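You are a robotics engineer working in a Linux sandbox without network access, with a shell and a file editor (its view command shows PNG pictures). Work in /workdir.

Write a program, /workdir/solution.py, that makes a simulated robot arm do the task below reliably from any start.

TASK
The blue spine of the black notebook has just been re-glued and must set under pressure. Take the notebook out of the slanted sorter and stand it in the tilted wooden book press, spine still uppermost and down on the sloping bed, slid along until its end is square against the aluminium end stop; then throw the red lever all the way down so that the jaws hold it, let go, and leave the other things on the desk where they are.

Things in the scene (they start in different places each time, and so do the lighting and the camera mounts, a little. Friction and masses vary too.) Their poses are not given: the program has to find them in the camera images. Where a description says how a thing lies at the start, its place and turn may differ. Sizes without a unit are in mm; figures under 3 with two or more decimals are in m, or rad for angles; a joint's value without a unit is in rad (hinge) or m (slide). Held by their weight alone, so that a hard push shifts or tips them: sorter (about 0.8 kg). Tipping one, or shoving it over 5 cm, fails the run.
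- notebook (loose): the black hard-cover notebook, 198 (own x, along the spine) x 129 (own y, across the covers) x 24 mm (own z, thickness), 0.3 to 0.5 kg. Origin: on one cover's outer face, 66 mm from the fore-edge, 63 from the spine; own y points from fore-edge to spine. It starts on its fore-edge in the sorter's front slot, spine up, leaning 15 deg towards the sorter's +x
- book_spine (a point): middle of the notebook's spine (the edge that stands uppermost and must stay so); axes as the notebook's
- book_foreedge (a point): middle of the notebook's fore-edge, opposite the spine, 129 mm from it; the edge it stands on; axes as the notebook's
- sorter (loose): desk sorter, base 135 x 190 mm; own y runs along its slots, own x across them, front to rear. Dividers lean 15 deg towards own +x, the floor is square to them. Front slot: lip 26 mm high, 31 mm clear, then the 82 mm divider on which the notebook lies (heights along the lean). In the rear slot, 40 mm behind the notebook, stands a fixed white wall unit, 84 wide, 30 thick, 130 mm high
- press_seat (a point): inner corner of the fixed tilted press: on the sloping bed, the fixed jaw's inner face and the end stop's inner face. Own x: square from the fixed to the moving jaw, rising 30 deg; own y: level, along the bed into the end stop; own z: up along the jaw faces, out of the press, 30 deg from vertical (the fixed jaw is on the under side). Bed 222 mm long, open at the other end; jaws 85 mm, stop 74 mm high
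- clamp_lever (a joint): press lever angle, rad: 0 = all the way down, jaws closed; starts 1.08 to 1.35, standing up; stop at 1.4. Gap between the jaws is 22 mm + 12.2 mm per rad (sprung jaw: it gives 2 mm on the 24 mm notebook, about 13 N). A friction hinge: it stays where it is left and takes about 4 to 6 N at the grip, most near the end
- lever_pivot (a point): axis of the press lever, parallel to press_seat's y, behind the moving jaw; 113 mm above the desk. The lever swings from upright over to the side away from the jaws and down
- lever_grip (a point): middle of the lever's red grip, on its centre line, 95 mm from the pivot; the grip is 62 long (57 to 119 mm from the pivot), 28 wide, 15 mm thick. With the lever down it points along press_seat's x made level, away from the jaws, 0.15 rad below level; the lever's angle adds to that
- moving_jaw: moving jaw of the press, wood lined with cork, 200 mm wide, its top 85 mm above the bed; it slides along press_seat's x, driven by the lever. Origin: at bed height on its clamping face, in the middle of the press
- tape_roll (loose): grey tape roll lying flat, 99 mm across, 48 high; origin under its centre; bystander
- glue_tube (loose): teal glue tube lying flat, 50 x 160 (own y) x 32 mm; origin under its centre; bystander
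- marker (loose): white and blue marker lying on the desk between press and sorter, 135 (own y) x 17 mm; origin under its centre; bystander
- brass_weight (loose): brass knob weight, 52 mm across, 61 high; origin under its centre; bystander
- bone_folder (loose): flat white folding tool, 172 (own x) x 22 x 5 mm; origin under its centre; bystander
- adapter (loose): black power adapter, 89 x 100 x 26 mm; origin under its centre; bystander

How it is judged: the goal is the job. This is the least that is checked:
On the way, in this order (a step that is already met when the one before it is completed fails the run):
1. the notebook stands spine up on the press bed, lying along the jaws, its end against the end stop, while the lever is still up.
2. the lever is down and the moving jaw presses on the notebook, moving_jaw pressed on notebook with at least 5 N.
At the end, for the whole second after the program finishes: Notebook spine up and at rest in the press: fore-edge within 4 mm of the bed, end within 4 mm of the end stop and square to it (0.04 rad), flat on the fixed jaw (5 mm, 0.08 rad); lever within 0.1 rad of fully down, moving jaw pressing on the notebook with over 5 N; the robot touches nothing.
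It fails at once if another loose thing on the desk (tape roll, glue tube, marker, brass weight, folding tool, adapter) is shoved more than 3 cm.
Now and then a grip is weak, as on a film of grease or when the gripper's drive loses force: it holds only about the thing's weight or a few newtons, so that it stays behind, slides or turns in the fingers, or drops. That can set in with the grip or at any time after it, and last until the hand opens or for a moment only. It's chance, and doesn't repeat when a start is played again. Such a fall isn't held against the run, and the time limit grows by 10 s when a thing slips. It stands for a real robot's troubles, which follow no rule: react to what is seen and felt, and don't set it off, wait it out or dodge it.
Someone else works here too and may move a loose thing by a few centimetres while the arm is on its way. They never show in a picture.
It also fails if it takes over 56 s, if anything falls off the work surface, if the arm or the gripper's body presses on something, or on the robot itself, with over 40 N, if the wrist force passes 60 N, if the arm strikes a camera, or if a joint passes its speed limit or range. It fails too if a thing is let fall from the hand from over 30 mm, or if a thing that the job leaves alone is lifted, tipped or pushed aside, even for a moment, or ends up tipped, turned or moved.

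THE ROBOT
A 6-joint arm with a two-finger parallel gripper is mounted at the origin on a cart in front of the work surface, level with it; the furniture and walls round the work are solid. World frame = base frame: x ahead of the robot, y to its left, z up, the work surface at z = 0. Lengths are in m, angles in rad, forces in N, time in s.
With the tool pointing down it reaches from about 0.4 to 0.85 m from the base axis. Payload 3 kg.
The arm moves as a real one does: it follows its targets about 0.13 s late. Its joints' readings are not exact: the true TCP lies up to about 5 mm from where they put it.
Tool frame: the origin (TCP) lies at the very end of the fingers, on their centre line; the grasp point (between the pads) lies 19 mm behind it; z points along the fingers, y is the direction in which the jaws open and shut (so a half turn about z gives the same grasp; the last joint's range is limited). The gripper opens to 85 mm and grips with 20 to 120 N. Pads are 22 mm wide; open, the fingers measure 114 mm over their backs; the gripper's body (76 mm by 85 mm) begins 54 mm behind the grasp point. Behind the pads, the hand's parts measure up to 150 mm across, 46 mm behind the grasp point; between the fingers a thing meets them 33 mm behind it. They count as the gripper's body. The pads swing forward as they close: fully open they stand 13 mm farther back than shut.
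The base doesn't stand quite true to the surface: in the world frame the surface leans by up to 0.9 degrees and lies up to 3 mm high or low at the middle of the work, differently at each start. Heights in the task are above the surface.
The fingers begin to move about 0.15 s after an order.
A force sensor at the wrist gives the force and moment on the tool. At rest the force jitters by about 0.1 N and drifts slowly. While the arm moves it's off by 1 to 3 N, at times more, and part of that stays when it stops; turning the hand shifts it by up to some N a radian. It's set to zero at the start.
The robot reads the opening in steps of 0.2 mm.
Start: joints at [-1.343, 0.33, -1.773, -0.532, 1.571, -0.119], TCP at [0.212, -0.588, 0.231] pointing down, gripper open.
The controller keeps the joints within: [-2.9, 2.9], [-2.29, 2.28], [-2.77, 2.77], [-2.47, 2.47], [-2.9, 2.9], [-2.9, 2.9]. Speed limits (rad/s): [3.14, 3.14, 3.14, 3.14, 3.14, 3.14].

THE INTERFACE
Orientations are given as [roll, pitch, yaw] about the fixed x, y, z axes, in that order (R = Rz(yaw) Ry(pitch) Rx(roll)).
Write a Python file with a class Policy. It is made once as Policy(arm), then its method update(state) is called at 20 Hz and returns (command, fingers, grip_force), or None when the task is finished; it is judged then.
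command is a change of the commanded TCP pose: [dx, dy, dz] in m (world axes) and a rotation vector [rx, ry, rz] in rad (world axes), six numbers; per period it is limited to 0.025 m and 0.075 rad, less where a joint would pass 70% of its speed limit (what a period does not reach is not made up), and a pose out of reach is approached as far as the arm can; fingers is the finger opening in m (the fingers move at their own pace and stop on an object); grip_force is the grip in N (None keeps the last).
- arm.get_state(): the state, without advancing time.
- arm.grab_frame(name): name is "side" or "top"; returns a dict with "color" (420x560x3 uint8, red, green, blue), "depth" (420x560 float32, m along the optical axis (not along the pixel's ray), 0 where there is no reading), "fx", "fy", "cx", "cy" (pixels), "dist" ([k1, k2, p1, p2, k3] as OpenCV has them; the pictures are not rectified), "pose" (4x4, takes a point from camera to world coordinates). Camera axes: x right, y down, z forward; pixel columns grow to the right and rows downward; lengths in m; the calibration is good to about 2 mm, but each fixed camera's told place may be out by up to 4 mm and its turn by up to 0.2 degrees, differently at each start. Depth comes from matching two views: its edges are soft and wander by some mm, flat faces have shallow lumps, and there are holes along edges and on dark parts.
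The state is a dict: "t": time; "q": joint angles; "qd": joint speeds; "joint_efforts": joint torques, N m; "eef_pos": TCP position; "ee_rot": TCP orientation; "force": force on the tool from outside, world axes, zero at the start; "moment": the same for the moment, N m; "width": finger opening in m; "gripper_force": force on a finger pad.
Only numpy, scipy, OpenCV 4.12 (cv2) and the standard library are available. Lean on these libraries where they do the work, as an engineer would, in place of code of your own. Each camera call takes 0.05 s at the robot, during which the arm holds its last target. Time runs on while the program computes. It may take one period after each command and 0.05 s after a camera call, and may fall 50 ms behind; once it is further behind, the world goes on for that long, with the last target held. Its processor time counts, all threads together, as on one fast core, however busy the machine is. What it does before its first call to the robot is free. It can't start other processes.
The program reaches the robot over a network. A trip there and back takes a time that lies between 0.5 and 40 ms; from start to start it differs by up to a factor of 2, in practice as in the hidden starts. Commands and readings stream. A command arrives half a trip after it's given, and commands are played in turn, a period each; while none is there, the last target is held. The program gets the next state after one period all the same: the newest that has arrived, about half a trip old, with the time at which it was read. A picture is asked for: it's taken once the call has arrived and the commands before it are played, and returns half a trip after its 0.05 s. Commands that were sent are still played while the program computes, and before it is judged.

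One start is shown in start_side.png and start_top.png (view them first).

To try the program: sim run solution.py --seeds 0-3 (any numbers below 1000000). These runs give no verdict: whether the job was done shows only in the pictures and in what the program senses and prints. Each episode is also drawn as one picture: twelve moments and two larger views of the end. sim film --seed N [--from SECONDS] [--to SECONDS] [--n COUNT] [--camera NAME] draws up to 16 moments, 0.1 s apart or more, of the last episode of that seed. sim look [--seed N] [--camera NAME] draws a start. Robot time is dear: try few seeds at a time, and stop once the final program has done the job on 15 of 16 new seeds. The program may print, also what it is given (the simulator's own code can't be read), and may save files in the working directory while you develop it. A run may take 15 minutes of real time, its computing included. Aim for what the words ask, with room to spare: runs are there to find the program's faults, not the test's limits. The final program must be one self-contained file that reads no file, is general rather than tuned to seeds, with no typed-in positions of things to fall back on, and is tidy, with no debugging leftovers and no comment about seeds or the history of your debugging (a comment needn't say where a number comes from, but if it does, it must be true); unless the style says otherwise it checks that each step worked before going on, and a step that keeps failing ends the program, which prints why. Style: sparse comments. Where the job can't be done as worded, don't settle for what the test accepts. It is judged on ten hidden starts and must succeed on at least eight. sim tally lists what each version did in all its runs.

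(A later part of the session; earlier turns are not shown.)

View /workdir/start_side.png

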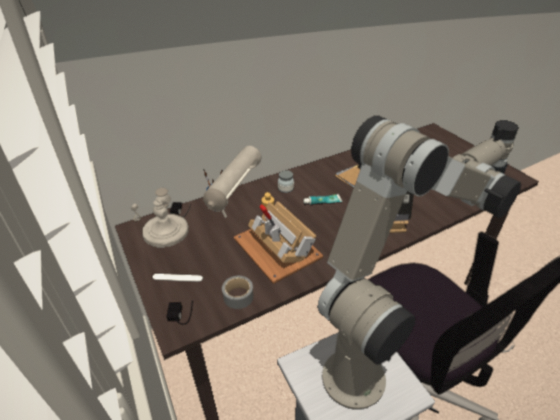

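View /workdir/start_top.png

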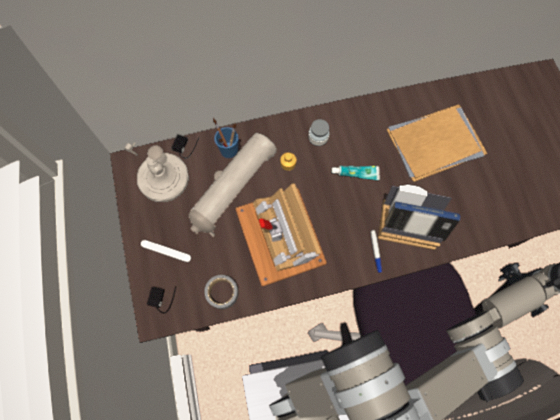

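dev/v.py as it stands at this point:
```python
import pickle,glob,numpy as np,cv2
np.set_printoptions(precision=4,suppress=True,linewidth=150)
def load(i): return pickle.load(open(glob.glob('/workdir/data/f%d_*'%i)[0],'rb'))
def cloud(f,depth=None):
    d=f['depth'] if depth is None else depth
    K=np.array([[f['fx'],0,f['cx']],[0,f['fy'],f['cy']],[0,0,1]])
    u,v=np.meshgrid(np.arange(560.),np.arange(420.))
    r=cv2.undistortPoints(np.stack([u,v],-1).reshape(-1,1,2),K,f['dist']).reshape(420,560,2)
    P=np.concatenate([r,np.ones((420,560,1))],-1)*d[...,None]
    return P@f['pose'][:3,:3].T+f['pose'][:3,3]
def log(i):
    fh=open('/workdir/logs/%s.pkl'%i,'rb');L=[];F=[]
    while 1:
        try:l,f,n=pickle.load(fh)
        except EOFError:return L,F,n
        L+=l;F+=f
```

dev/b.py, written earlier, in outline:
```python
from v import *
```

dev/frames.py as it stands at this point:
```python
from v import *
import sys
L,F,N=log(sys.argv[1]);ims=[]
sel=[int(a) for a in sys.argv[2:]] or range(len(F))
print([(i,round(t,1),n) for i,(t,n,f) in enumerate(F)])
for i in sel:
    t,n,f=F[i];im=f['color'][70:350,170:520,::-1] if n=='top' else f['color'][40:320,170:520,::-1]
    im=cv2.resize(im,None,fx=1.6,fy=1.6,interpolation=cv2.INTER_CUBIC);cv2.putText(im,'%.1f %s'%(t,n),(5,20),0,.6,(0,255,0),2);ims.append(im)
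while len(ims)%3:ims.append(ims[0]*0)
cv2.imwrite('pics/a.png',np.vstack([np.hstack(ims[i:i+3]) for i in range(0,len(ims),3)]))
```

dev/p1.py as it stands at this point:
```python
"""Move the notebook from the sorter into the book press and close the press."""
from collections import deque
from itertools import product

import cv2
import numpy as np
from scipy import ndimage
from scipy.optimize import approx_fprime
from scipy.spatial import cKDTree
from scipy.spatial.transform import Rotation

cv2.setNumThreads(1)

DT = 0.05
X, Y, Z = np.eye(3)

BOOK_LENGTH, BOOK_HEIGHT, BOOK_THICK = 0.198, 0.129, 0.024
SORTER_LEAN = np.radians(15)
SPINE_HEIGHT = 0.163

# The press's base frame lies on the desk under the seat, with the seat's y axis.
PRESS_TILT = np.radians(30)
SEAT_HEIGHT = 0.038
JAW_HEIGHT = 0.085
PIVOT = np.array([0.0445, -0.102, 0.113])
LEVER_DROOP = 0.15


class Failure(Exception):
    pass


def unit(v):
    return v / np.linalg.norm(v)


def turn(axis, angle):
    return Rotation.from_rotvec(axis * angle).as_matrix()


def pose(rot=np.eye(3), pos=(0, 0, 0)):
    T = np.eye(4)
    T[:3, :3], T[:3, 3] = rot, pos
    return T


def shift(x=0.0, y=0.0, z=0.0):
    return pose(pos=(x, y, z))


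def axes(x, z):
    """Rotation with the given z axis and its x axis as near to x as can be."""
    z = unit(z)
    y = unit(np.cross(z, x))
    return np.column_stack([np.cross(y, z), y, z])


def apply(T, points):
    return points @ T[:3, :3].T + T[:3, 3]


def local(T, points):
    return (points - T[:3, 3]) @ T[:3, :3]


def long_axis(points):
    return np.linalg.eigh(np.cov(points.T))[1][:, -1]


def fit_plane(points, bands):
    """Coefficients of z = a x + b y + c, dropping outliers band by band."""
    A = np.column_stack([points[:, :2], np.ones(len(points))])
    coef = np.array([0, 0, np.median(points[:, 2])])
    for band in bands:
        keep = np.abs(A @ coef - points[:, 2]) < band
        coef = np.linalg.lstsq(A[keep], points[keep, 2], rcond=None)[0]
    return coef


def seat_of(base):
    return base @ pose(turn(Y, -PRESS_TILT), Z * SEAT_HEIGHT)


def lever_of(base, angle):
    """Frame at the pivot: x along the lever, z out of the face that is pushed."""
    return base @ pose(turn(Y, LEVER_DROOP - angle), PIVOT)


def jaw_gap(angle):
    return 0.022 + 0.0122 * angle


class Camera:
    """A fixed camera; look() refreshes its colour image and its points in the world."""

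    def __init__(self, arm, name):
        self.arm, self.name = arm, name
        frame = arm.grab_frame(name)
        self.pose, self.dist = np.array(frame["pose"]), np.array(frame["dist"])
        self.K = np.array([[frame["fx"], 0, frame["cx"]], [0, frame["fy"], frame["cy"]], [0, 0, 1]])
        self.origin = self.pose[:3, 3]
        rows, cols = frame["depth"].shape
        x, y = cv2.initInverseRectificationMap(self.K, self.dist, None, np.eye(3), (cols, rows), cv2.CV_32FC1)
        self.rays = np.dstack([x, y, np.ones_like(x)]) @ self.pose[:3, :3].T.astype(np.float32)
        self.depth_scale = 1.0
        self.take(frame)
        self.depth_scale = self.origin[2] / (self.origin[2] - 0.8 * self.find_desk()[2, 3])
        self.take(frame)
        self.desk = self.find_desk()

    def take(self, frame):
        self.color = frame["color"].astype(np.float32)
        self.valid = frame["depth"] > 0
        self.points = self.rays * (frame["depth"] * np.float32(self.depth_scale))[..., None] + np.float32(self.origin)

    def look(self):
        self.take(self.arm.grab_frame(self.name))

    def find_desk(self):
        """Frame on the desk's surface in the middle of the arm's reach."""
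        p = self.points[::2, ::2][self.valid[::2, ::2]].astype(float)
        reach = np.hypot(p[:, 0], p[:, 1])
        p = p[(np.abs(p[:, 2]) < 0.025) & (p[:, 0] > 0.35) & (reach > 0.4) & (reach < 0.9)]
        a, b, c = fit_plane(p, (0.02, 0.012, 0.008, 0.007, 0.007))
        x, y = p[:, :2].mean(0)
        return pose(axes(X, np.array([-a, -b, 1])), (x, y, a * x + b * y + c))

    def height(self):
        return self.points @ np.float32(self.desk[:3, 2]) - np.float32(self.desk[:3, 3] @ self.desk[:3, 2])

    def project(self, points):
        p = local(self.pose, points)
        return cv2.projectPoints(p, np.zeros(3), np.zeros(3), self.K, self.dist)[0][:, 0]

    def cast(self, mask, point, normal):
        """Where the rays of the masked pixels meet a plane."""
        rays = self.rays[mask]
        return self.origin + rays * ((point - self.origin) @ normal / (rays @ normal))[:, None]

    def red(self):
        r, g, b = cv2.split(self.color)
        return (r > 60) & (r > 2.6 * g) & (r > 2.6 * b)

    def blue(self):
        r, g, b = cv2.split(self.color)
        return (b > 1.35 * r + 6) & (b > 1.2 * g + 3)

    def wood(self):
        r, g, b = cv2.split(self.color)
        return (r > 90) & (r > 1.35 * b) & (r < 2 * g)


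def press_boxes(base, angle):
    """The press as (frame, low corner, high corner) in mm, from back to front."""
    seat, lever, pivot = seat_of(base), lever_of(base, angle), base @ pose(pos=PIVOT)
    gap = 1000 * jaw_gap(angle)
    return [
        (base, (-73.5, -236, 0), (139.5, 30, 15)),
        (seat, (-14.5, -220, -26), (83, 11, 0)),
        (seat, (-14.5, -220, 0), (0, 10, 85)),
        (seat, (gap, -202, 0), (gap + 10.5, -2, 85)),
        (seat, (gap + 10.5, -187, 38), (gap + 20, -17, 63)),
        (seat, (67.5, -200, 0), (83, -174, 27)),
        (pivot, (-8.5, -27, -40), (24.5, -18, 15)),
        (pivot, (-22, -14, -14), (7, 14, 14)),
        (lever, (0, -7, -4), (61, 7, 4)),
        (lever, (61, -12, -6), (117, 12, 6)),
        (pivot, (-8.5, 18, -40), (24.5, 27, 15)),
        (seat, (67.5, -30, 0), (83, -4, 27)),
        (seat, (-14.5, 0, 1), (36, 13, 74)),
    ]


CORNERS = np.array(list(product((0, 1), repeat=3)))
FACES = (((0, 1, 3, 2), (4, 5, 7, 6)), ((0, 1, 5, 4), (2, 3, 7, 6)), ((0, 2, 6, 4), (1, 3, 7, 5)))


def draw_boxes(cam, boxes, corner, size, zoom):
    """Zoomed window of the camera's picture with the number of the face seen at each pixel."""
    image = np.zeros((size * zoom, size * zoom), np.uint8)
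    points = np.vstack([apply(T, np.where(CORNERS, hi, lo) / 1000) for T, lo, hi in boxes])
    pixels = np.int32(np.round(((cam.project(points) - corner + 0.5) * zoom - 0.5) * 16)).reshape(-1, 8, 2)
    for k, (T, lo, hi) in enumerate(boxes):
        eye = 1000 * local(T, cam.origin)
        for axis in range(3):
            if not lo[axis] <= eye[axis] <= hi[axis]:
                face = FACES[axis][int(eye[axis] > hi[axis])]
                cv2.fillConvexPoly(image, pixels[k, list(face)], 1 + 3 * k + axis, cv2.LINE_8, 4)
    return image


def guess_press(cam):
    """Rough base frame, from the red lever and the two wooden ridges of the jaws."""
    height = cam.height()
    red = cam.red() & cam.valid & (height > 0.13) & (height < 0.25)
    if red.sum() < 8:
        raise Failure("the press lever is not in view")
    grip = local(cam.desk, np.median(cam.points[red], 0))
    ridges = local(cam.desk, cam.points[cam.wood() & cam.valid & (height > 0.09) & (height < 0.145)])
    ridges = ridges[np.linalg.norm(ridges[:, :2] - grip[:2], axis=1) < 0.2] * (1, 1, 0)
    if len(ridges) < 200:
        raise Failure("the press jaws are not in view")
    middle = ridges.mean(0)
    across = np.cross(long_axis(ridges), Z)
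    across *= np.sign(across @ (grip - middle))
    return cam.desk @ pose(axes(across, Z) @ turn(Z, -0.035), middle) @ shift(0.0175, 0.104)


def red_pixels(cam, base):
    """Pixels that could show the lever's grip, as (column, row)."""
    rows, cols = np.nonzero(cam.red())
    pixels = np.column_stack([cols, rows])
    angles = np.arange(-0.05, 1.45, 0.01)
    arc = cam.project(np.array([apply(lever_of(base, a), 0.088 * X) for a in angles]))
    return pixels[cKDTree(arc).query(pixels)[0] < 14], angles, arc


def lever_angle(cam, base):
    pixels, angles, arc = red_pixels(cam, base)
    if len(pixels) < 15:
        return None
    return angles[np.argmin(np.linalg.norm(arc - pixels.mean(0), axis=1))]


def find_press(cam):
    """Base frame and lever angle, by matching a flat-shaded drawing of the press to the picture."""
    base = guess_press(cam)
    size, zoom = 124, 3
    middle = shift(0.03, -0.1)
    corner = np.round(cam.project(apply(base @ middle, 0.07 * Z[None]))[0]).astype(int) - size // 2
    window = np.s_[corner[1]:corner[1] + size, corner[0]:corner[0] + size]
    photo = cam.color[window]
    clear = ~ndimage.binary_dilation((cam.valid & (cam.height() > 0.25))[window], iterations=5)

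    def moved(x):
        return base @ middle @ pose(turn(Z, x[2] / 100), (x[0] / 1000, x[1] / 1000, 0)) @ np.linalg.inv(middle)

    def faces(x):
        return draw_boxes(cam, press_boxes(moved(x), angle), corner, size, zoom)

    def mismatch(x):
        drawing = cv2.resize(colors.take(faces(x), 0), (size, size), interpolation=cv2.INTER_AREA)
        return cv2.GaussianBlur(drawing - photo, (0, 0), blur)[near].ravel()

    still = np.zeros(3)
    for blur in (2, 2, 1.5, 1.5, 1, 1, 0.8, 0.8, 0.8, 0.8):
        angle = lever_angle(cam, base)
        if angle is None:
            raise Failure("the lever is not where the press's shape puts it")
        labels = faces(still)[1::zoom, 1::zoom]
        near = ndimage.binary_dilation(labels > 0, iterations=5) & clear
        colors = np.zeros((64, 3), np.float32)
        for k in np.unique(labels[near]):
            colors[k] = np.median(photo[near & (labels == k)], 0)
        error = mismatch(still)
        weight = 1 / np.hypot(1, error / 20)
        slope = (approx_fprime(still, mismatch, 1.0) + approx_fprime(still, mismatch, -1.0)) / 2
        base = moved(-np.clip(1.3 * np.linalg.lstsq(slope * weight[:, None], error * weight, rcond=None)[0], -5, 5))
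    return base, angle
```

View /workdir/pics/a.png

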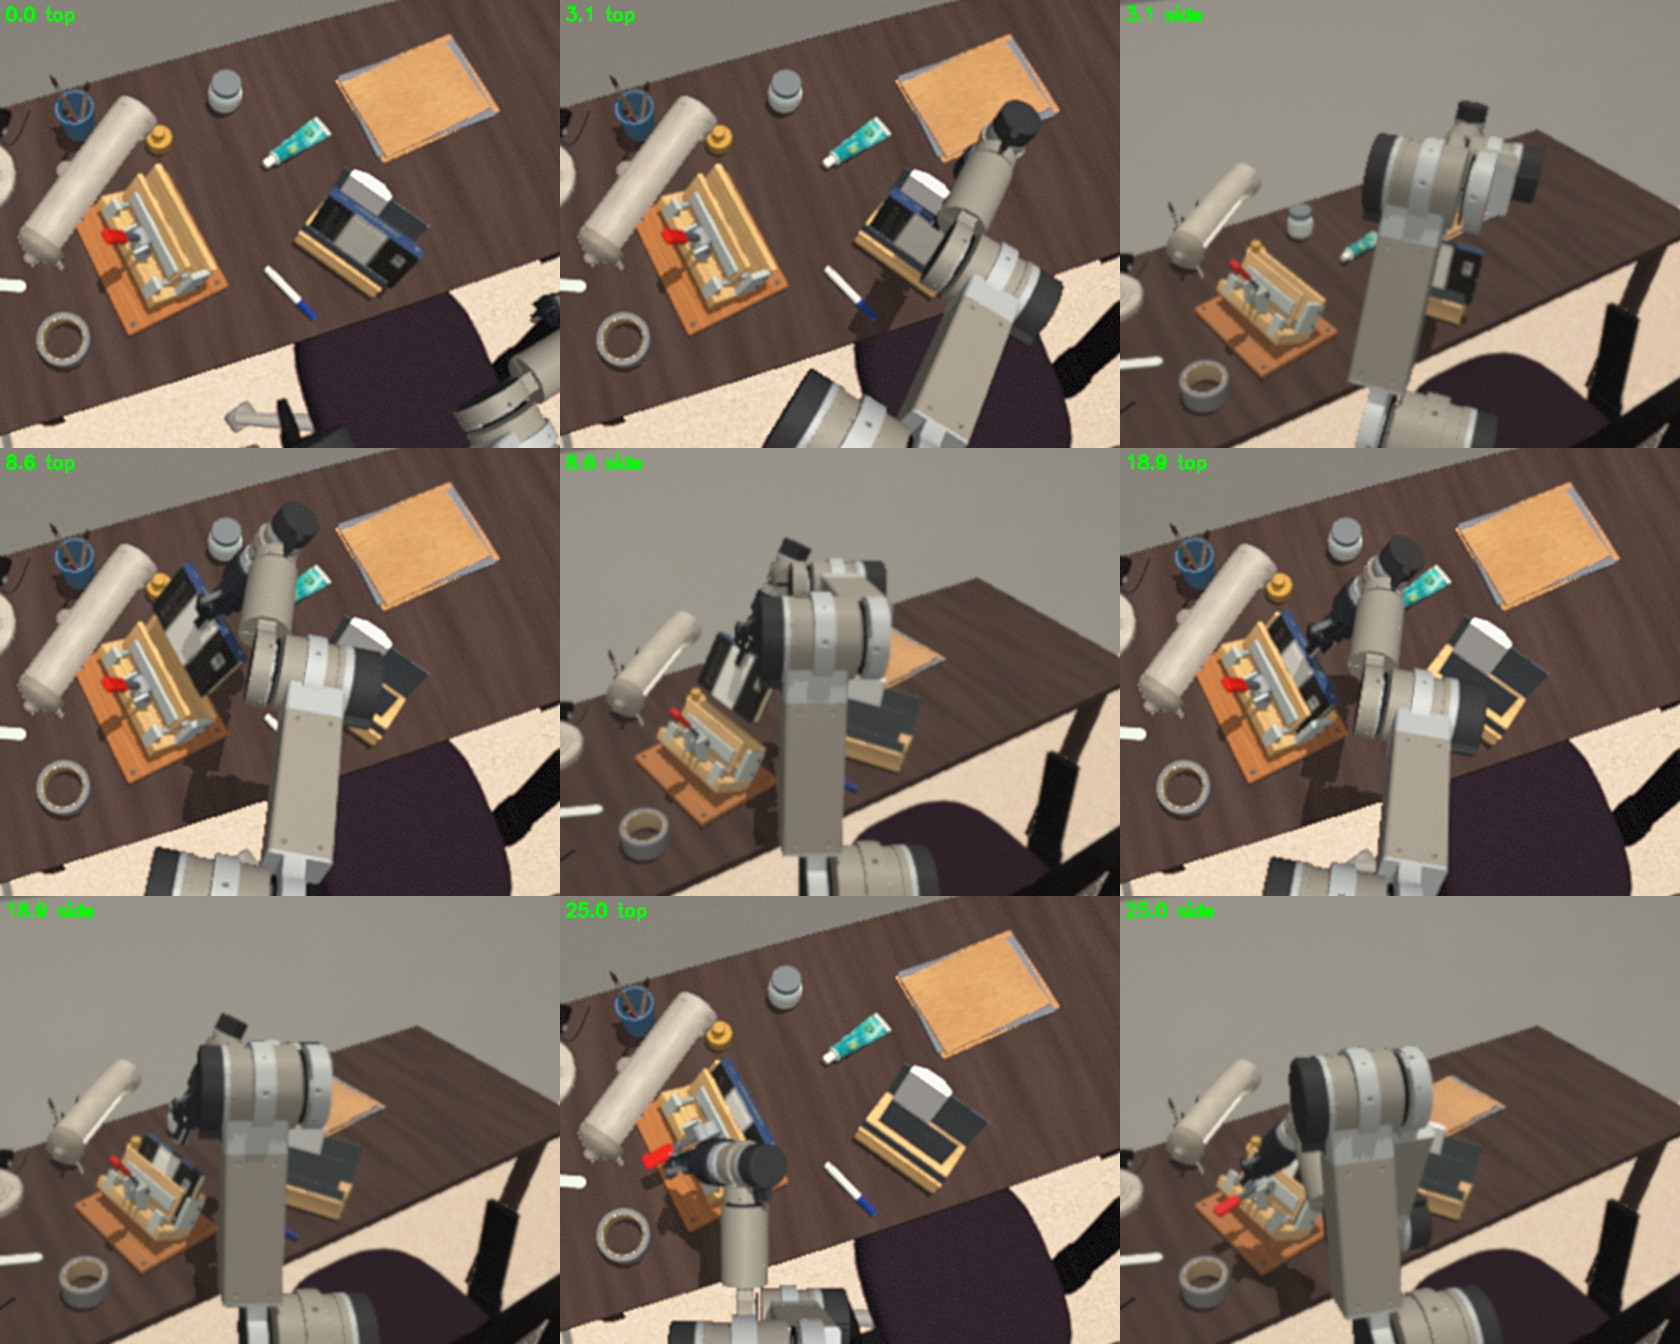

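```bash
cd /workdir; cat > dev/kin.py <<'E'
from v import *
from scipy.spatial.transform import Rotation as R
from scipy.optimize import least_squares
L,F,N=log(211525)
q=np.array([l[0]['q'] for l in L]);p=np.array([l[0]['eef_pos'] for l in L]);rot=R.from_euler('xyz',[l[0]['ee_rot'] for l in L])
print(q.min(0),q.max(0));print(q[[0,70,180,440,470]])
def fk(a,q):
    d1,a2,a3,d4,d5,d6=a
    r=a2*np.sin(q[:,1]*s)+a3*np.sin((q[:,1]-q[:,2])*s)
for s in (1,-1):
  for s5 in (1,-1):
    t2=q[:,1]*s;t3=(q[:,1]-q[:,2])*s;t4=(q[:,1]-q[:,2]+q[:,3])*s
    e=np.c_[np.cos(q[:,0]),np.sin(q[:,0]),0*t2];n=np.c_[-np.sin(q[:,0]),np.cos(q[:,0]),0*t2];z=np.array([0,0,1.])+0*e
    d=lambda t:e*np.sin(t)[:,None]+z*np.cos(t)[:,None]
    A=np.stack([z,d(t2),d(t3),n,d(t4),rot.as_matrix()[:,:,2]],-1).reshape(-1,6)
    x,res=np.linalg.lstsq(A,p.ravel(),rcond=None)[:2];print(s,x,np.sqrt(res/len(A)))
E
python3 dev/kin.py
cat > dev/t2.py <<'E'
from v import *
exec(open('/workdir/dev/p1.py').read()+open('/workdir/dev/p2.py').read())
L,F,N=log(211525)
class A:
    k=0
    def grab_frame(s,n):return F[s.k][2]
a=A();c=Camera(a,'top');a.k=3;c.look()
st=[l[0] for l in L if l[0]['t']==F[3][0]][0]
held=pose(Rotation.from_euler('xyz',st['ee_rot']).as_matrix(),st['eef_pos'])@shift(z=-.035)
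p=local(held,c.points[c.valid]);print(local(held,c.origin))
for z in np.arange(0,.13,.015):
    print('%.3f'%z,[ (round(1000*np.median(p[m,1]),1).item() if m.any() else None) for x in np.arange(-.1,.1,.025) for m in [(p[:,0]>x)&(p[:,0]<x+.025)&(p[:,2]>z)&(p[:,2]<z+.015)&(abs(p[:,1])<.03)]])
from b import plot
m=(abs(p[:,0])<.13)
cv2.imwrite('pics/a.png',np.hstack([plot(p[m],c.color[c.valid][m].astype(np.uint8),(1,2),((-.1,.1),(-.35,.2)),2000,grid=.02),plot(p[abs(p[:,1])<.08],c.color[c.valid][abs(p[:,1])<.08].astype(np.uint8),(0,2),((-.15,.15),(-.35,.2)),2000,grid=.02,r=2)]))
E
python3 dev/t2.py
```

View /workdir/pics/a.png

```text
[-1.3432  0.1978 -2.4822 -1.931   1.5707 -1.4675] [-0.1457  0.7913 -1.273   0.1188  2.1278 -0.119 ]
[[-1.3432  0.3304 -1.7733 -0.5317  1.5708 -0.119 ]
 [-0.8009  0.5246 -1.5397 -0.2243  1.5912 -1.4674]
 [-0.4189  0.4787 -1.464  -0.0288  1.9789 -0.7133]
 [-0.1685  0.583  -2.3785 -1.7179  2.0993 -0.2005]
 [-0.1458  0.7913 -2.3639 -1.931   2.0925 -0.1756]]
1 [0.2755 0.3619 0.3148 0.0742 0.232  0.2269] [0.]
1 [0.2755 0.3619 0.3148 0.0742 0.232  0.2269] [0.]
-1 [ 0.4261 -0.3536 -0.2304  0.1011 -0.28    0.1417] [0.0543]
-1 [ 0.4261 -0.3536 -0.2304  0.1011 -0.28    0.1417] [0.0543]
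[-0.381  -0.7827 -0.8397]
0.000 [-11.5, -11.1, -10.6, -13.6, -23.1, -17.2, -10.9, -8.9]
0.015 [-10.8, -11.6, -11.8, -14.7, -13.6, -12.2, -11.1, -12.0]
0.030 [-9.0, -12.3, -11.7, -13.2, -9.4, -9.6, -12.0, -11.5]
0.045 [-10.3, -13.6, -13.5, -12.5, -9.0, -8.8, -12.0, -10.3]
0.060 [-11.1, -15.0, -14.8, -12.6, -10.2, -9.4, -12.4, -9.6]
0.075 [-11.5, -17.2, -15.8, -13.5, -12.3, -10.9, -12.2, -9.6]
0.090 [-12.1, -15.7, -14.4, -13.7, -14.5, -13.6, -13.9, -9.2]
0.105 [-11.0, -14.0, -13.3, -10.8, -14.6, -13.6, -12.6, -8.1]
0.120 [-5.0, -7.3, -9.6, -6.0, -11.7, -7.3, -8.5, -4.4]
```

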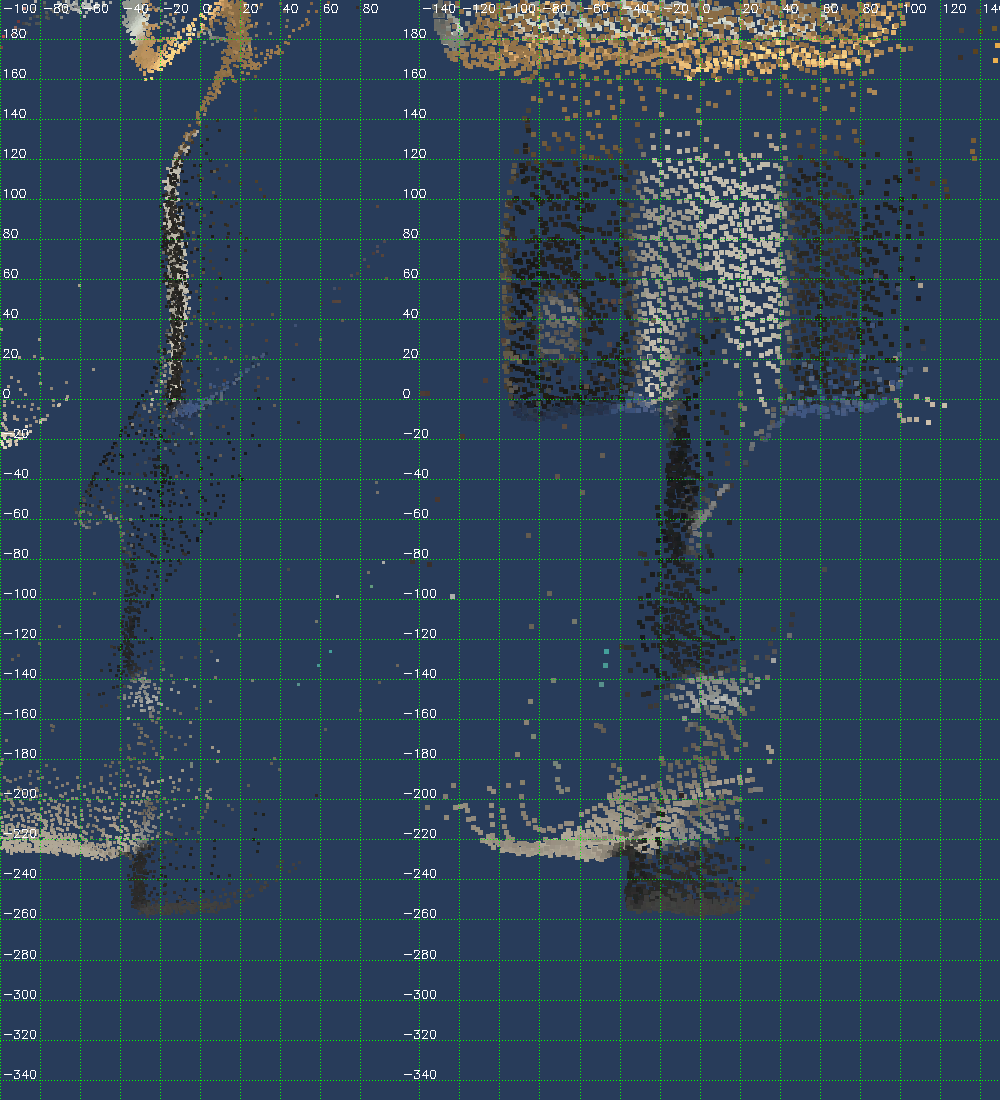

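```bash
cd /workdir; python3 - <<'E'
s=open('dev/p1.py').read()
s=s.replace("SPINE_HEIGHT = 0.163","SPINE_HEIGHT = 0.166")
s=s.replace('''class Failure(Exception):
    pass
''','''GRIP_DEPTH = 0.033
OPEN, LIGHT_GRIP, FIRM_GRIP = 0.055, 22.0, 80.0

SHOULDER_HEIGHT, WRIST_OFFSET, WRIST_LINK, HAND_LENGTH = 0.2755, 0.0742, 0.232, 0.227
# Spheres (x, y, z, radius) round the closed hand and the last joint, in the tool frame.
HAND = np.array([(0, y, z, r) for y, z, r in [
    (0.025, -0.05, 0.02), (-0.025, -0.05, 0.02), (0.045, -0.09, 0.022), (-0.045, -0.09, 0.022),
    (0, -0.11, 0.045), (0, -0.15, 0.045), (0, -0.19, 0.042), (0, -0.23, 0.045), (0, -0.27, 0.042)]])


class Failure(Exception):
    """The job can't go on."""


class Setback(Exception):
    """A step went wrong and may be tried again."""
''').replace("LEVER_DROOP = 0.15\n\n\n","LEVER_DROOP = 0.15\n\n")
s=s.replace('''    def red(self):''','''    def hides(self, points):
        """Whether something stands well in front of most of these points."""
        cols, rows = np.clip(np.round(self.project(points)), 0, np.array(self.valid.shape[::-1]) - 1).astype(int).T
        nearer = np.linalg.norm(points - self.origin, axis=1) - np.linalg.norm(self.points[rows, cols] - self.origin, axis=1)
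        nearer = nearer[self.valid[rows, cols]]
        return len(nearer) == 0 or np.median(nearer) > 0.03

    def red(self):''')
open('dev/p1.py','w').write(s)
E
cat > dev/p2.py <<'E'


# The notebook's frame has its origin in the middle of the spine, x along it and z towards the fore-edge.
def book_in_press(base, x=BOOK_THICK / 2, y=0.0, z=0.0):
    return seat_of(base) @ pose(axes(-Y, -Z), (x, y - BOOK_LENGTH / 2, z + BOOK_HEIGHT))


def blue_patches(cam):
    labels, _ = ndimage.label(cam.blue())
    return (labels > 0) & (np.bincount(labels.ravel())[labels] >= 10)


def spine_line(cam, points):
    """Middle, direction and visible length of the spine from its points; one end may be hidden."""
    keep = np.ones(len(points), bool)
    for band in (0.05, 0.03, 0.022, 0.022):
        if keep.sum() < 40:
            return None
        centre, along = points[keep].mean(0), long_axis(points[keep])
        keep = np.linalg.norm(np.cross(points - centre, along), axis=1) < band
    lo, hi = np.percentile((points[keep] - centre) @ along, (1, 99))
    middle = (lo + hi) / 2
    if hi - lo < BOOK_LENGTH - 0.012:
        beyond = np.linspace(0.003, 0.03, 10)
        lo_hidden, hi_hidden = (cam.hides(centre + np.outer(s, along)) for s in (lo - beyond, hi + beyond))
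        if lo_hidden != hi_hidden:
            half = BOOK_LENGTH / 2 - 0.003
            middle = hi - half if lo_hidden else lo + half
    return centre + along * middle, along, hi - lo


def find_in_sorter(cam):
    """Frame of the notebook if its whole spine shows at the sorter's height, else None."""
    up = cam.desk[:3, 2]
    blue, height = blue_patches(cam), cam.height()
    reach = np.hypot(cam.points[..., 0], cam.points[..., 1])
    sure = blue & cam.valid & (np.abs(height - SPINE_HEIGHT) < 0.025) & (reach > 0.35) & (reach < 0.9)
    if sure.sum() < 40:
        return None
    points = cam.cast(blue & ndimage.binary_dilation(sure, iterations=3), cam.desk[:3, 3] + up * SPINE_HEIGHT, up)
    line = spine_line(cam, points[np.linalg.norm(points - np.median(points, 0), axis=1) < 0.2])
    if line is None or abs(line[2] - BOOK_LENGTH) > 0.035:
        return None
    middle, along, _ = line
    cloud = cam.points[cam.valid & (height > 0.07) & (height < 0.15)]

    def points_on_cover(book):
        p = local(book, cloud)
        side = np.sign(local(book, cam.origin)[1])
        return np.sum((np.abs(p[:, 0]) < 0.1) & (np.abs(p[:, 1] - side * BOOK_THICK / 2) < 0.007))

    leaning = (pose(axes(along, turn(along, lean) @ -up), middle) for lean in (SORTER_LEAN, -SORTER_LEAN))
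    return max(leaning, key=points_on_cover)


def fit_spine(cam, book, normal=1):
    """The frame slid and turned onto the blue spine, within the plane square to its axis `normal`."""
    p = local(book, cam.cast(blue_patches(cam), book[:3, 3], book[:3, normal]))
    line = spine_line(cam, apply(book, p[(np.abs(p) < (0.16, 0.07, 0.07)).all(1)]))
    if line is None:
        return None
    middle, along, _ = line
    along = along * np.sign(along @ book[:3, 0])
    return pose(axes(along, np.cross(along, book[:3, 1]) if normal == 1 else book[:3, 2]), middle)


def fit_cover(cam, book):
    """The frame moved across the covers so that the one facing the camera lies on the depth points."""
    p = local(book, cam.points[cam.valid]) - np.sign(local(book, cam.origin)[1]) * BOOK_THICK / 2 * Y
    p = p[(np.abs(p - 0.07 * Z) < (0.085, 0.018, 0.045)).all(1)]
    return book @ shift(y=np.median(p[:, 1])) if len(p) > 150 else None


def offset(a, b):
    """Position and rotation vector of frame b within frame a."""
    return local(a, b[:3, 3]), Rotation.from_matrix(a[:3, :3].T @ b[:3, :3]).as_rotvec()


def lever_push(base, rot, angle):
    """Tool pose at which the closed fingertips touch the lever's grip at this angle."""
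    lever = lever_of(base, angle)
    stand_off = 0.0075 + np.abs(lever[:3, 2] @ rot[:, :2]) @ (0.011, 0.007)
    return pose(rot, apply(lever, np.array([0.088, 0, stand_off])))


def elbow_span(tool):
    """Distance from the shoulder to the first wrist joint; the arm folds onto itself when it is small."""
    wrist = apply(tool, -HAND_LENGTH * Z)
    side = turn(Z, np.arctan2(wrist[1], wrist[0]) - np.arcsin(WRIST_OFFSET / np.hypot(*wrist[:2]))) @ Y
    link = unit(np.cross(tool[:3, 2], side))
    return np.linalg.norm(wrist - WRIST_OFFSET * side - WRIST_LINK * link - SHOULDER_HEIGHT * Z)


def plan_push(cam, base, angle):
    """Tool orientation for the lever that best clears what hangs overhead, the press and the arm itself."""
    height = cam.height()
    near = cam.valid & (np.linalg.norm(cam.points - np.float32(apply(base, PIVOT)), axis=2) < 0.36)
    overhead = cam.points[near & (height > 0.25)]
    spine = apply(book_in_press(base), np.outer(np.linspace(-0.1, 0.1, 21), X) - 0.012 * Y)
    things = cKDTree(np.vstack([overhead, overhead - 0.03 * Z, spine, cam.points[near & (height > 0.09) & (height < 0.135)]]))

    def score(rot):
        tools = [lever_push(base, rot, a) for a in np.linspace(angle + 0.2, -0.05, 5)]
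        room = min((things.query(apply(T, HAND[:, :3]))[0] - HAND[:, 3]).min() for T in tools)
        fold = min(elbow_span(T) for T in tools) - 0.19
        return min(room, fold, 0.035) - 0.01 * np.hypot(*rot[:2, 2])

    leans = product((0.25, 0.4, 0.55, 0.7), np.arange(0, 1.0, 0.15))
    return max((base[:3, :3] @ axes(-Y, np.array([a, -b, -1])) for a, b in leans), key=score)


class Policy:
    def __init__(self, arm):
        self.arm = arm
        self.job = self.run()
        self.fingers, self.grip = OPEN, LIGHT_GRIP
        self.holding = False
        self.forces = deque(maxlen=4)

    def update(self, state):
        self.state = state
        self.forces.append(np.array(state["force"]))
        try:
            command = next(self.job, None)
        except Failure as why:
            print("Stopped:", why)
            return None
        return None if command is None else (command, self.fingers, self.grip)

    def note(self, *a):
        pass

    def tool(self):
        return pose(Rotation.from_euler("xyz", self.state["ee_rot"]).as_matrix(), self.state["eef_pos"])

    def force(self):
        return np.mean(self.forces, 0)

    def step(self, target):
        """Command that takes the commanded pose to the target."""
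        if self.holding and self.state["width"] < BOOK_THICK / 2:
            self.holding = False
            raise Setback("the notebook slipped out of the fingers")
        spin = Rotation.from_matrix(target[:3, :3] @ self.target[:3, :3].T).as_rotvec()
        command = np.concatenate([target[:3, 3] - self.target[:3, 3], spin])
        self.target = target
        return command

    def wait(self, seconds):
        for _ in range(round(seconds / DT)):
            yield self.step(self.target)

    def move(self, goal, speed=0.35, spin_speed=1.1, limit=16.0):
        start, zero = self.target, self.force()
        travel = goal[:3, 3] - start[:3, 3]
        spin = Rotation.from_matrix(goal[:3, :3] @ start[:3, :3].T).as_rotvec()
        distance = np.linalg.norm(travel)
        seconds = max(1.57 * distance / speed, 1.57 * np.linalg.norm(spin) / spin_speed, 2.2 * np.sqrt(distance))
        for s in (1 - np.cos(np.linspace(0, np.pi, int(seconds / DT) + 2)[1:])) / 2:
            if np.linalg.norm(self.forces[-1]) > np.linalg.norm(zero) + limit:
                yield from self.recoil(-unit(travel) * 0.005)
                raise Setback("the hand bumped into something")
            yield self.step(pose(turn(spin, s) @ start[:3, :3], start[:3, 3] + s * travel))

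    def recoil(self, back):
        """Bring the commanded pose back to where the tool is, and a little further."""
        goal = pose(pos=back) @ self.tool()
        while True:
            travel = goal[:3, 3] - self.target[:3, 3]
            spin = Rotation.from_matrix(goal[:3, :3] @ self.target[:3, :3].T).as_rotvec()
            s = 1 / max(1, np.linalg.norm(travel) / 0.02, np.linalg.norm(spin) / 0.06)
            yield self.step(pose(turn(spin, s) @ self.target[:3, :3], self.target[:3, 3] + s * travel))
            if s == 1:
                return

    def probe(self, direction, distance, speed, limit, zero, run_out=0):
        """Go along a line; True if a force against the motion stops it."""
        count = max(1, int(np.ceil(distance / speed / DT)))
        for k in range(count + run_out):
            if (zero - self.forces[-1]) @ direction > limit:
                lag = (self.tool()[:3, 3] - self.target[:3, 3]) @ direction
                yield self.step(pose(pos=direction * (lag - 0.001)) @ self.target)
                return True
            yield self.step(pose(pos=direction * distance / count * (k < count)) @ self.target)
        return False

    def close(self):
        self.fingers, self.grip = 0.0, LIGHT_GRIP
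        yield from self.wait(0.55)
        if abs(self.state["width"] - BOOK_THICK) > 0.005:
            raise Setback("the fingers did not close on the notebook")
        self.holding = True

    def release(self):
        self.holding = False
        for self.fingers in np.linspace(self.state["width"], 0.048, 6):
            yield self.step(self.target)
        yield from self.wait(0.4)

    def look(self):
        yield from self.wait(0.25)
        self.cam.look()

    def stand_back(self):
        """Leave the camera a free view of the sorter and the press."""
        self.fingers = OPEN
        rise = max(0.0, self.home[2, 3] - self.target[2, 3])
        yield from self.move(self.target @ shift(z=-rise))
        yield from self.move(pose(self.target[:3, :3], 0.75 * self.home[:3, 3] + 0.25 * self.target[:3, 3]), 0.5)
        yield from self.look()

    def fetch(self):
        """Take the notebook out of the sorter, as it shows in the last picture."""
        book = find_in_sorter(self.cam)
        self.note("sorter", book)
        if book is None:
            raise Failure("the notebook stands neither in the sorter nor in the press")
        if book[:3, 0] @ self.base[:3, 1] > 0:
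            book = book @ pose(turn(Z, np.pi))
        # The slot has its play on the side away from the divider.
        grasp = book @ shift(y=0.003 * np.sign(book[2, 1]))
        self.fingers = OPEN
        yield from self.move(grasp @ shift(z=-0.035), 0.45, 1.4)
        yield from self.move(grasp @ shift(z=-0.015))
        yield from self.look()
        seen = fit_spine(self.cam, book, normal=2)
        self.note("again", None if seen is None else offset(book, seen))
        if seen is None or (np.abs(offset(book, seen)[0]) > (0.008, 0.006, 1)).any() or abs(offset(book, seen)[1][2]) > 0.08:
            raise Setback("the notebook has been moved")
        down, zero = book[:3, 2], self.force()
        if ((yield from self.probe(down, 0.027, 0.025, 5, zero))
                or (yield from self.probe(down, GRIP_DEPTH - 0.012, 0.05, 5, zero, run_out=4))):
            raise Setback("a finger came down on something")
        yield from self.close()
        self.note("closed", (self.force() - zero) @ book[:3, :3] / 1000)
        for k, command in enumerate(self.move(self.target @ shift(z=-0.135), 0.22)):
            self.grip = FIRM_GRIP if k > 4 else LIGHT_GRIP
            yield command

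    def insert(self):
        """Lower the held notebook between the jaws and leave it standing on the bed."""
        middle = jaw_gap(self.angle) / 2
        clear, short = 0.04, -0.016
        hover = book_in_press(self.base, middle, short, JAW_HEIGHT + clear)
        down, across = hover[:3, 2], seat_of(self.base)[:3, 0]
        if self.target[2, 3] < hover[2, 3] - 0.05:
            yield from self.move(self.target @ shift(z=(self.target[2, 3] - hover[2, 3] + 0.03) / self.target[2, 2] * -1))
        yield from self.move(hover @ shift(z=GRIP_DEPTH))
        yield from self.look()
        held = self.tool() @ shift(z=-GRIP_DEPTH)
        seen = fit_cover(self.cam, held)
        seen = None if seen is None else fit_spine(self.cam, seen)
        if seen is None:
            raise Setback("the notebook can't be seen in the hand")
        self.note("held", offset(held, seen))
        hand = np.linalg.inv(seen) @ self.tool()
        for aside in (0, 0.005, -0.005, 0.01, -0.01):
            yield from self.move(book_in_press(self.base, middle + aside, short, JAW_HEIGHT + 0.01) @ hand)
            yield from self.wait(0.15)
            zero = self.force()
            if not (yield from self.probe(down, 0.026, 0.025, 4, zero)):
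                break
            self.note("rim", aside)
            yield from self.move(pose(pos=-0.012 * down) @ self.target)
        else:
            raise Setback("the notebook does not go in between the jaws")
        if (yield from self.probe(down, JAW_HEIGHT - 0.032, 0.06, 8, zero)):
            raise Setback("the notebook jammed between the jaws")
        landed = yield from self.probe(down, 0.03, 0.018, 4, zero, run_out=4)
        self.note("bed", landed, offset(book_in_press(self.base), self.tool() @ np.linalg.inv(hand)))
        self.slot = local(seat_of(self.base), self.tool()[:3, 3])[0]
        yield from self.release()

    def standing_in_press(self):
        """The notebook's frame if the last picture shows it on the bed, else None."""
        home = book_in_press(self.base)
        seen = fit_spine(self.cam, home)
        self.note("in press", None if seen is None else offset(home, seen))
        if seen is None or abs(offset(home, seen)[0][2]) > 0.015 or abs(offset(home, seen)[1][1]) > 0.1:
            return None
        return seen

    def slide_to_stop(self):
        """Grip the notebook as it has settled, and slide it until the end stop is felt."""
        home = book_in_press(self.base)
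        yield from self.look()
        seen = self.standing_in_press()
        if seen is None:
            raise Setback("the notebook does not stand on the bed")
        gap = offset(home, seen)[0][0]
        grasp = book_in_press(self.base, self.slot, -gap) @ shift(z=GRIP_DEPTH)
        if np.linalg.norm(offset(grasp, self.target)[0]) > 0.015 or np.linalg.norm(offset(grasp, self.target)[1]) > 0.08:
            yield from self.move(self.target @ shift(z=-0.05))
            yield from self.move(grasp @ shift(z=-0.06))
            yield from self.move(grasp @ shift(z=-0.004), 0.06)
            yield from self.wait(0.2)
        yield from self.close()
        self.grip = FIRM_GRIP
        yield from self.move(self.target @ shift(z=-0.004))
        yield from self.wait(0.4)
        start, along = self.tool(), -home[:3, 0]
        zero = self.force()
        felt = ((yield from self.probe(along, max(0.0, gap - 0.012), 0.04, 7, zero))
                or (yield from self.probe(along, 0.022, 0.01, 5, zero, run_out=4)))
        self.note("stop", felt, gap, (self.tool()[:3, 3] - start[:3, 3]) @ along)
        yield from self.wait(0.1)
        yield from self.release()
        yield from self.move(self.target @ shift(z=-0.07))
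        yield from self.look()
        seen = self.standing_in_press()
        if not felt or seen is None or offset(home, seen)[0][0] > 0.005:
            raise Setback("the notebook is not against the end stop")

    def throw_lever(self, rot, angle):
        """Push the lever round its arc with the closed fingertips until its stop is felt."""
        self.fingers, self.grip = 0.0, 40.0
        angle += 0.2
        yield from self.move(lever_push(self.base, rot, angle) @ shift(z=-0.02))
        yield from self.move(lever_push(self.base, rot, angle))
        yield from self.wait(0.15)
        zero, felt = self.force(), False
        while angle > -0.22 and not felt:
            angle -= DT * np.interp(angle, (0.12, 0.35), (0.1, 0.5))
            yield self.step(lever_push(self.base, rot, angle))
            felt = np.linalg.norm(self.forces[-1] - zero) > 12
        self.note("lever", felt, angle)
        yield from self.recoil(0.004 * lever_of(self.base, angle)[:3, 2])
        yield from self.move(self.target @ shift(z=-0.1), limit=30)
        yield from self.look()
        return felt

    def run(self):
        self.home = self.target = self.tool()
        self.cam = Camera(self.arm, "top")
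        self.base, self.angle = find_press(self.cam)
        self.slot = BOOK_THICK / 2 + 0.004
        push = plan_push(self.cam, self.base, self.angle)
        self.note("press", self.base, self.angle, self.base[:3, :3].T @ push[:, 2] / -push[2, 2])

        for attempt in range(7):
            try:
                if attempt and not self.holding:
                    yield from self.stand_back()
                if not self.holding and self.standing_in_press() is None:
                    yield from self.fetch()
                if self.holding:
                    yield from self.insert()
                yield from self.slide_to_stop()
                break
            except Setback as why:
                print("Trying again:", why)
                self.note("setback")
        else:
            raise Failure("the notebook could not be seated in the press")

        angle = self.angle
        for _ in range(3):
            try:
                felt = yield from self.throw_lever(push, angle)
            except Setback as why:
                raise Failure(f"at the lever, {why}")
            angle = lever_angle(self.cam, self.base)
            self.note("lever seen", angle)
            if angle is None:
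                raise Failure("the lever can't be seen")
            if felt and angle < 0.1:
                break
        else:
            raise Failure("the lever does not go all the way down")
        if self.standing_in_press() is None:
            raise Failure("the notebook has shifted in the press")
        print("The notebook is clamped in the press.")
E
cat > dev/t3.py <<'E'
from v import *
import time
exec(open('/workdir/dev/p1.py').read()+open('/workdir/dev/p2.py').read().replace("        return min(room, fold","        S[rot.tobytes()]=(room,fold)\n        return min(room, fold"))
S={}
class A:
    def __init__(s,fr):s.fr=fr
    def grab_frame(s,n):return s.fr[n][0]
for i in range(8):
    st,fr=load(i);c=Camera(A(fr),'top');b,a=find_press(c);t=time.process_time();r=plan_push(c,b,a);t=time.process_time()-t
    print(i,round(t,2),b[:3,3],b[:3,:3].T@r[:,2]/-r[2,2],np.array(S[r.tobytes()]),find_in_sorter(c)[:3,3],fit_spine(c,book_in_press(b)))
    if i==2:
        r=b[:3,:3]@axes(-Y,np.array([.35,-.45,-.8]));print(elbow_span(lever_push(b,r,-.05)))
        for dx,dy in((.04,0),(.04,.03),(-.06,.03),(-.06,-.1)):
            bb=shift(dx,dy)@b;r=plan_push(c,bb,a);print('    ',dx,dy,b[:3,:3].T@r[:,2]/-r[2,2],np.array(S[r.tobytes()]))
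E
python3 dev/t3.py
```

```text
0 0.03 [ 0.4911 -0.0458 -0.0003] [ 0.4002 -0.9004 -1.0004] [0.0168 0.0849] [ 0.5212 -0.4029  0.1627] None
1 0.03 [ 0.4645 -0.1641 -0.0021] [ 0.2501 -0.     -1.0004] [0.0214 0.1445] [ 0.51   -0.4361  0.1641] None
2 0.02 [ 0.4885 -0.0473 -0.0005] [ 0.2477 -0.8917 -0.9908] [0.0279 0.0551] [ 0.4893 -0.391   0.1651] None
0.25974671873308597
     0.04 0 [ 0.2485 -0.5965 -0.9942] [0.0017 0.1008]
     0.04 0.03 [ 0.2477 -0.8917 -0.9908] [0.  0.1]
     -0.06 0.03 [ 0.2494 -0.2993 -0.9976] [0.0342 0.0347]
     -0.06 -0.1 [ 0.249  -0.4481 -0.9959] [0.0062 0.0081]
3 0.03 [ 0.4488 -0.0333  0.0011] [ 0.4029 -0.9065 -1.0072] [0.0241 0.034 ] [ 0.5201 -0.3834  0.163 ] None
4 0.03 [ 0.4334 -0.0476  0.0034] [ 0.2471 -0.8897 -0.9885] [0.0254 0.0292] [ 0.4952 -0.4169  0.1696] None
5 0.03 [ 0.505  -0.1003 -0.0022] [ 0.2503 -0.751  -1.0013] [0.0275 0.0974] [ 0.4764 -0.4029  0.1598] None
6 0.03 [ 0.4298 -0.0781  0.0031] [ 0.2483 -0.5958 -0.993 ] [0.0252 0.0292] [ 0.5827 -0.3542  0.1673] None
7 0.02 [0.4503 0.0033 0.0011] [ 0.7131 -0.9168 -1.0187] [0.0109 0.0436] [ 0.5263 -0.4486  0.1618] None
```

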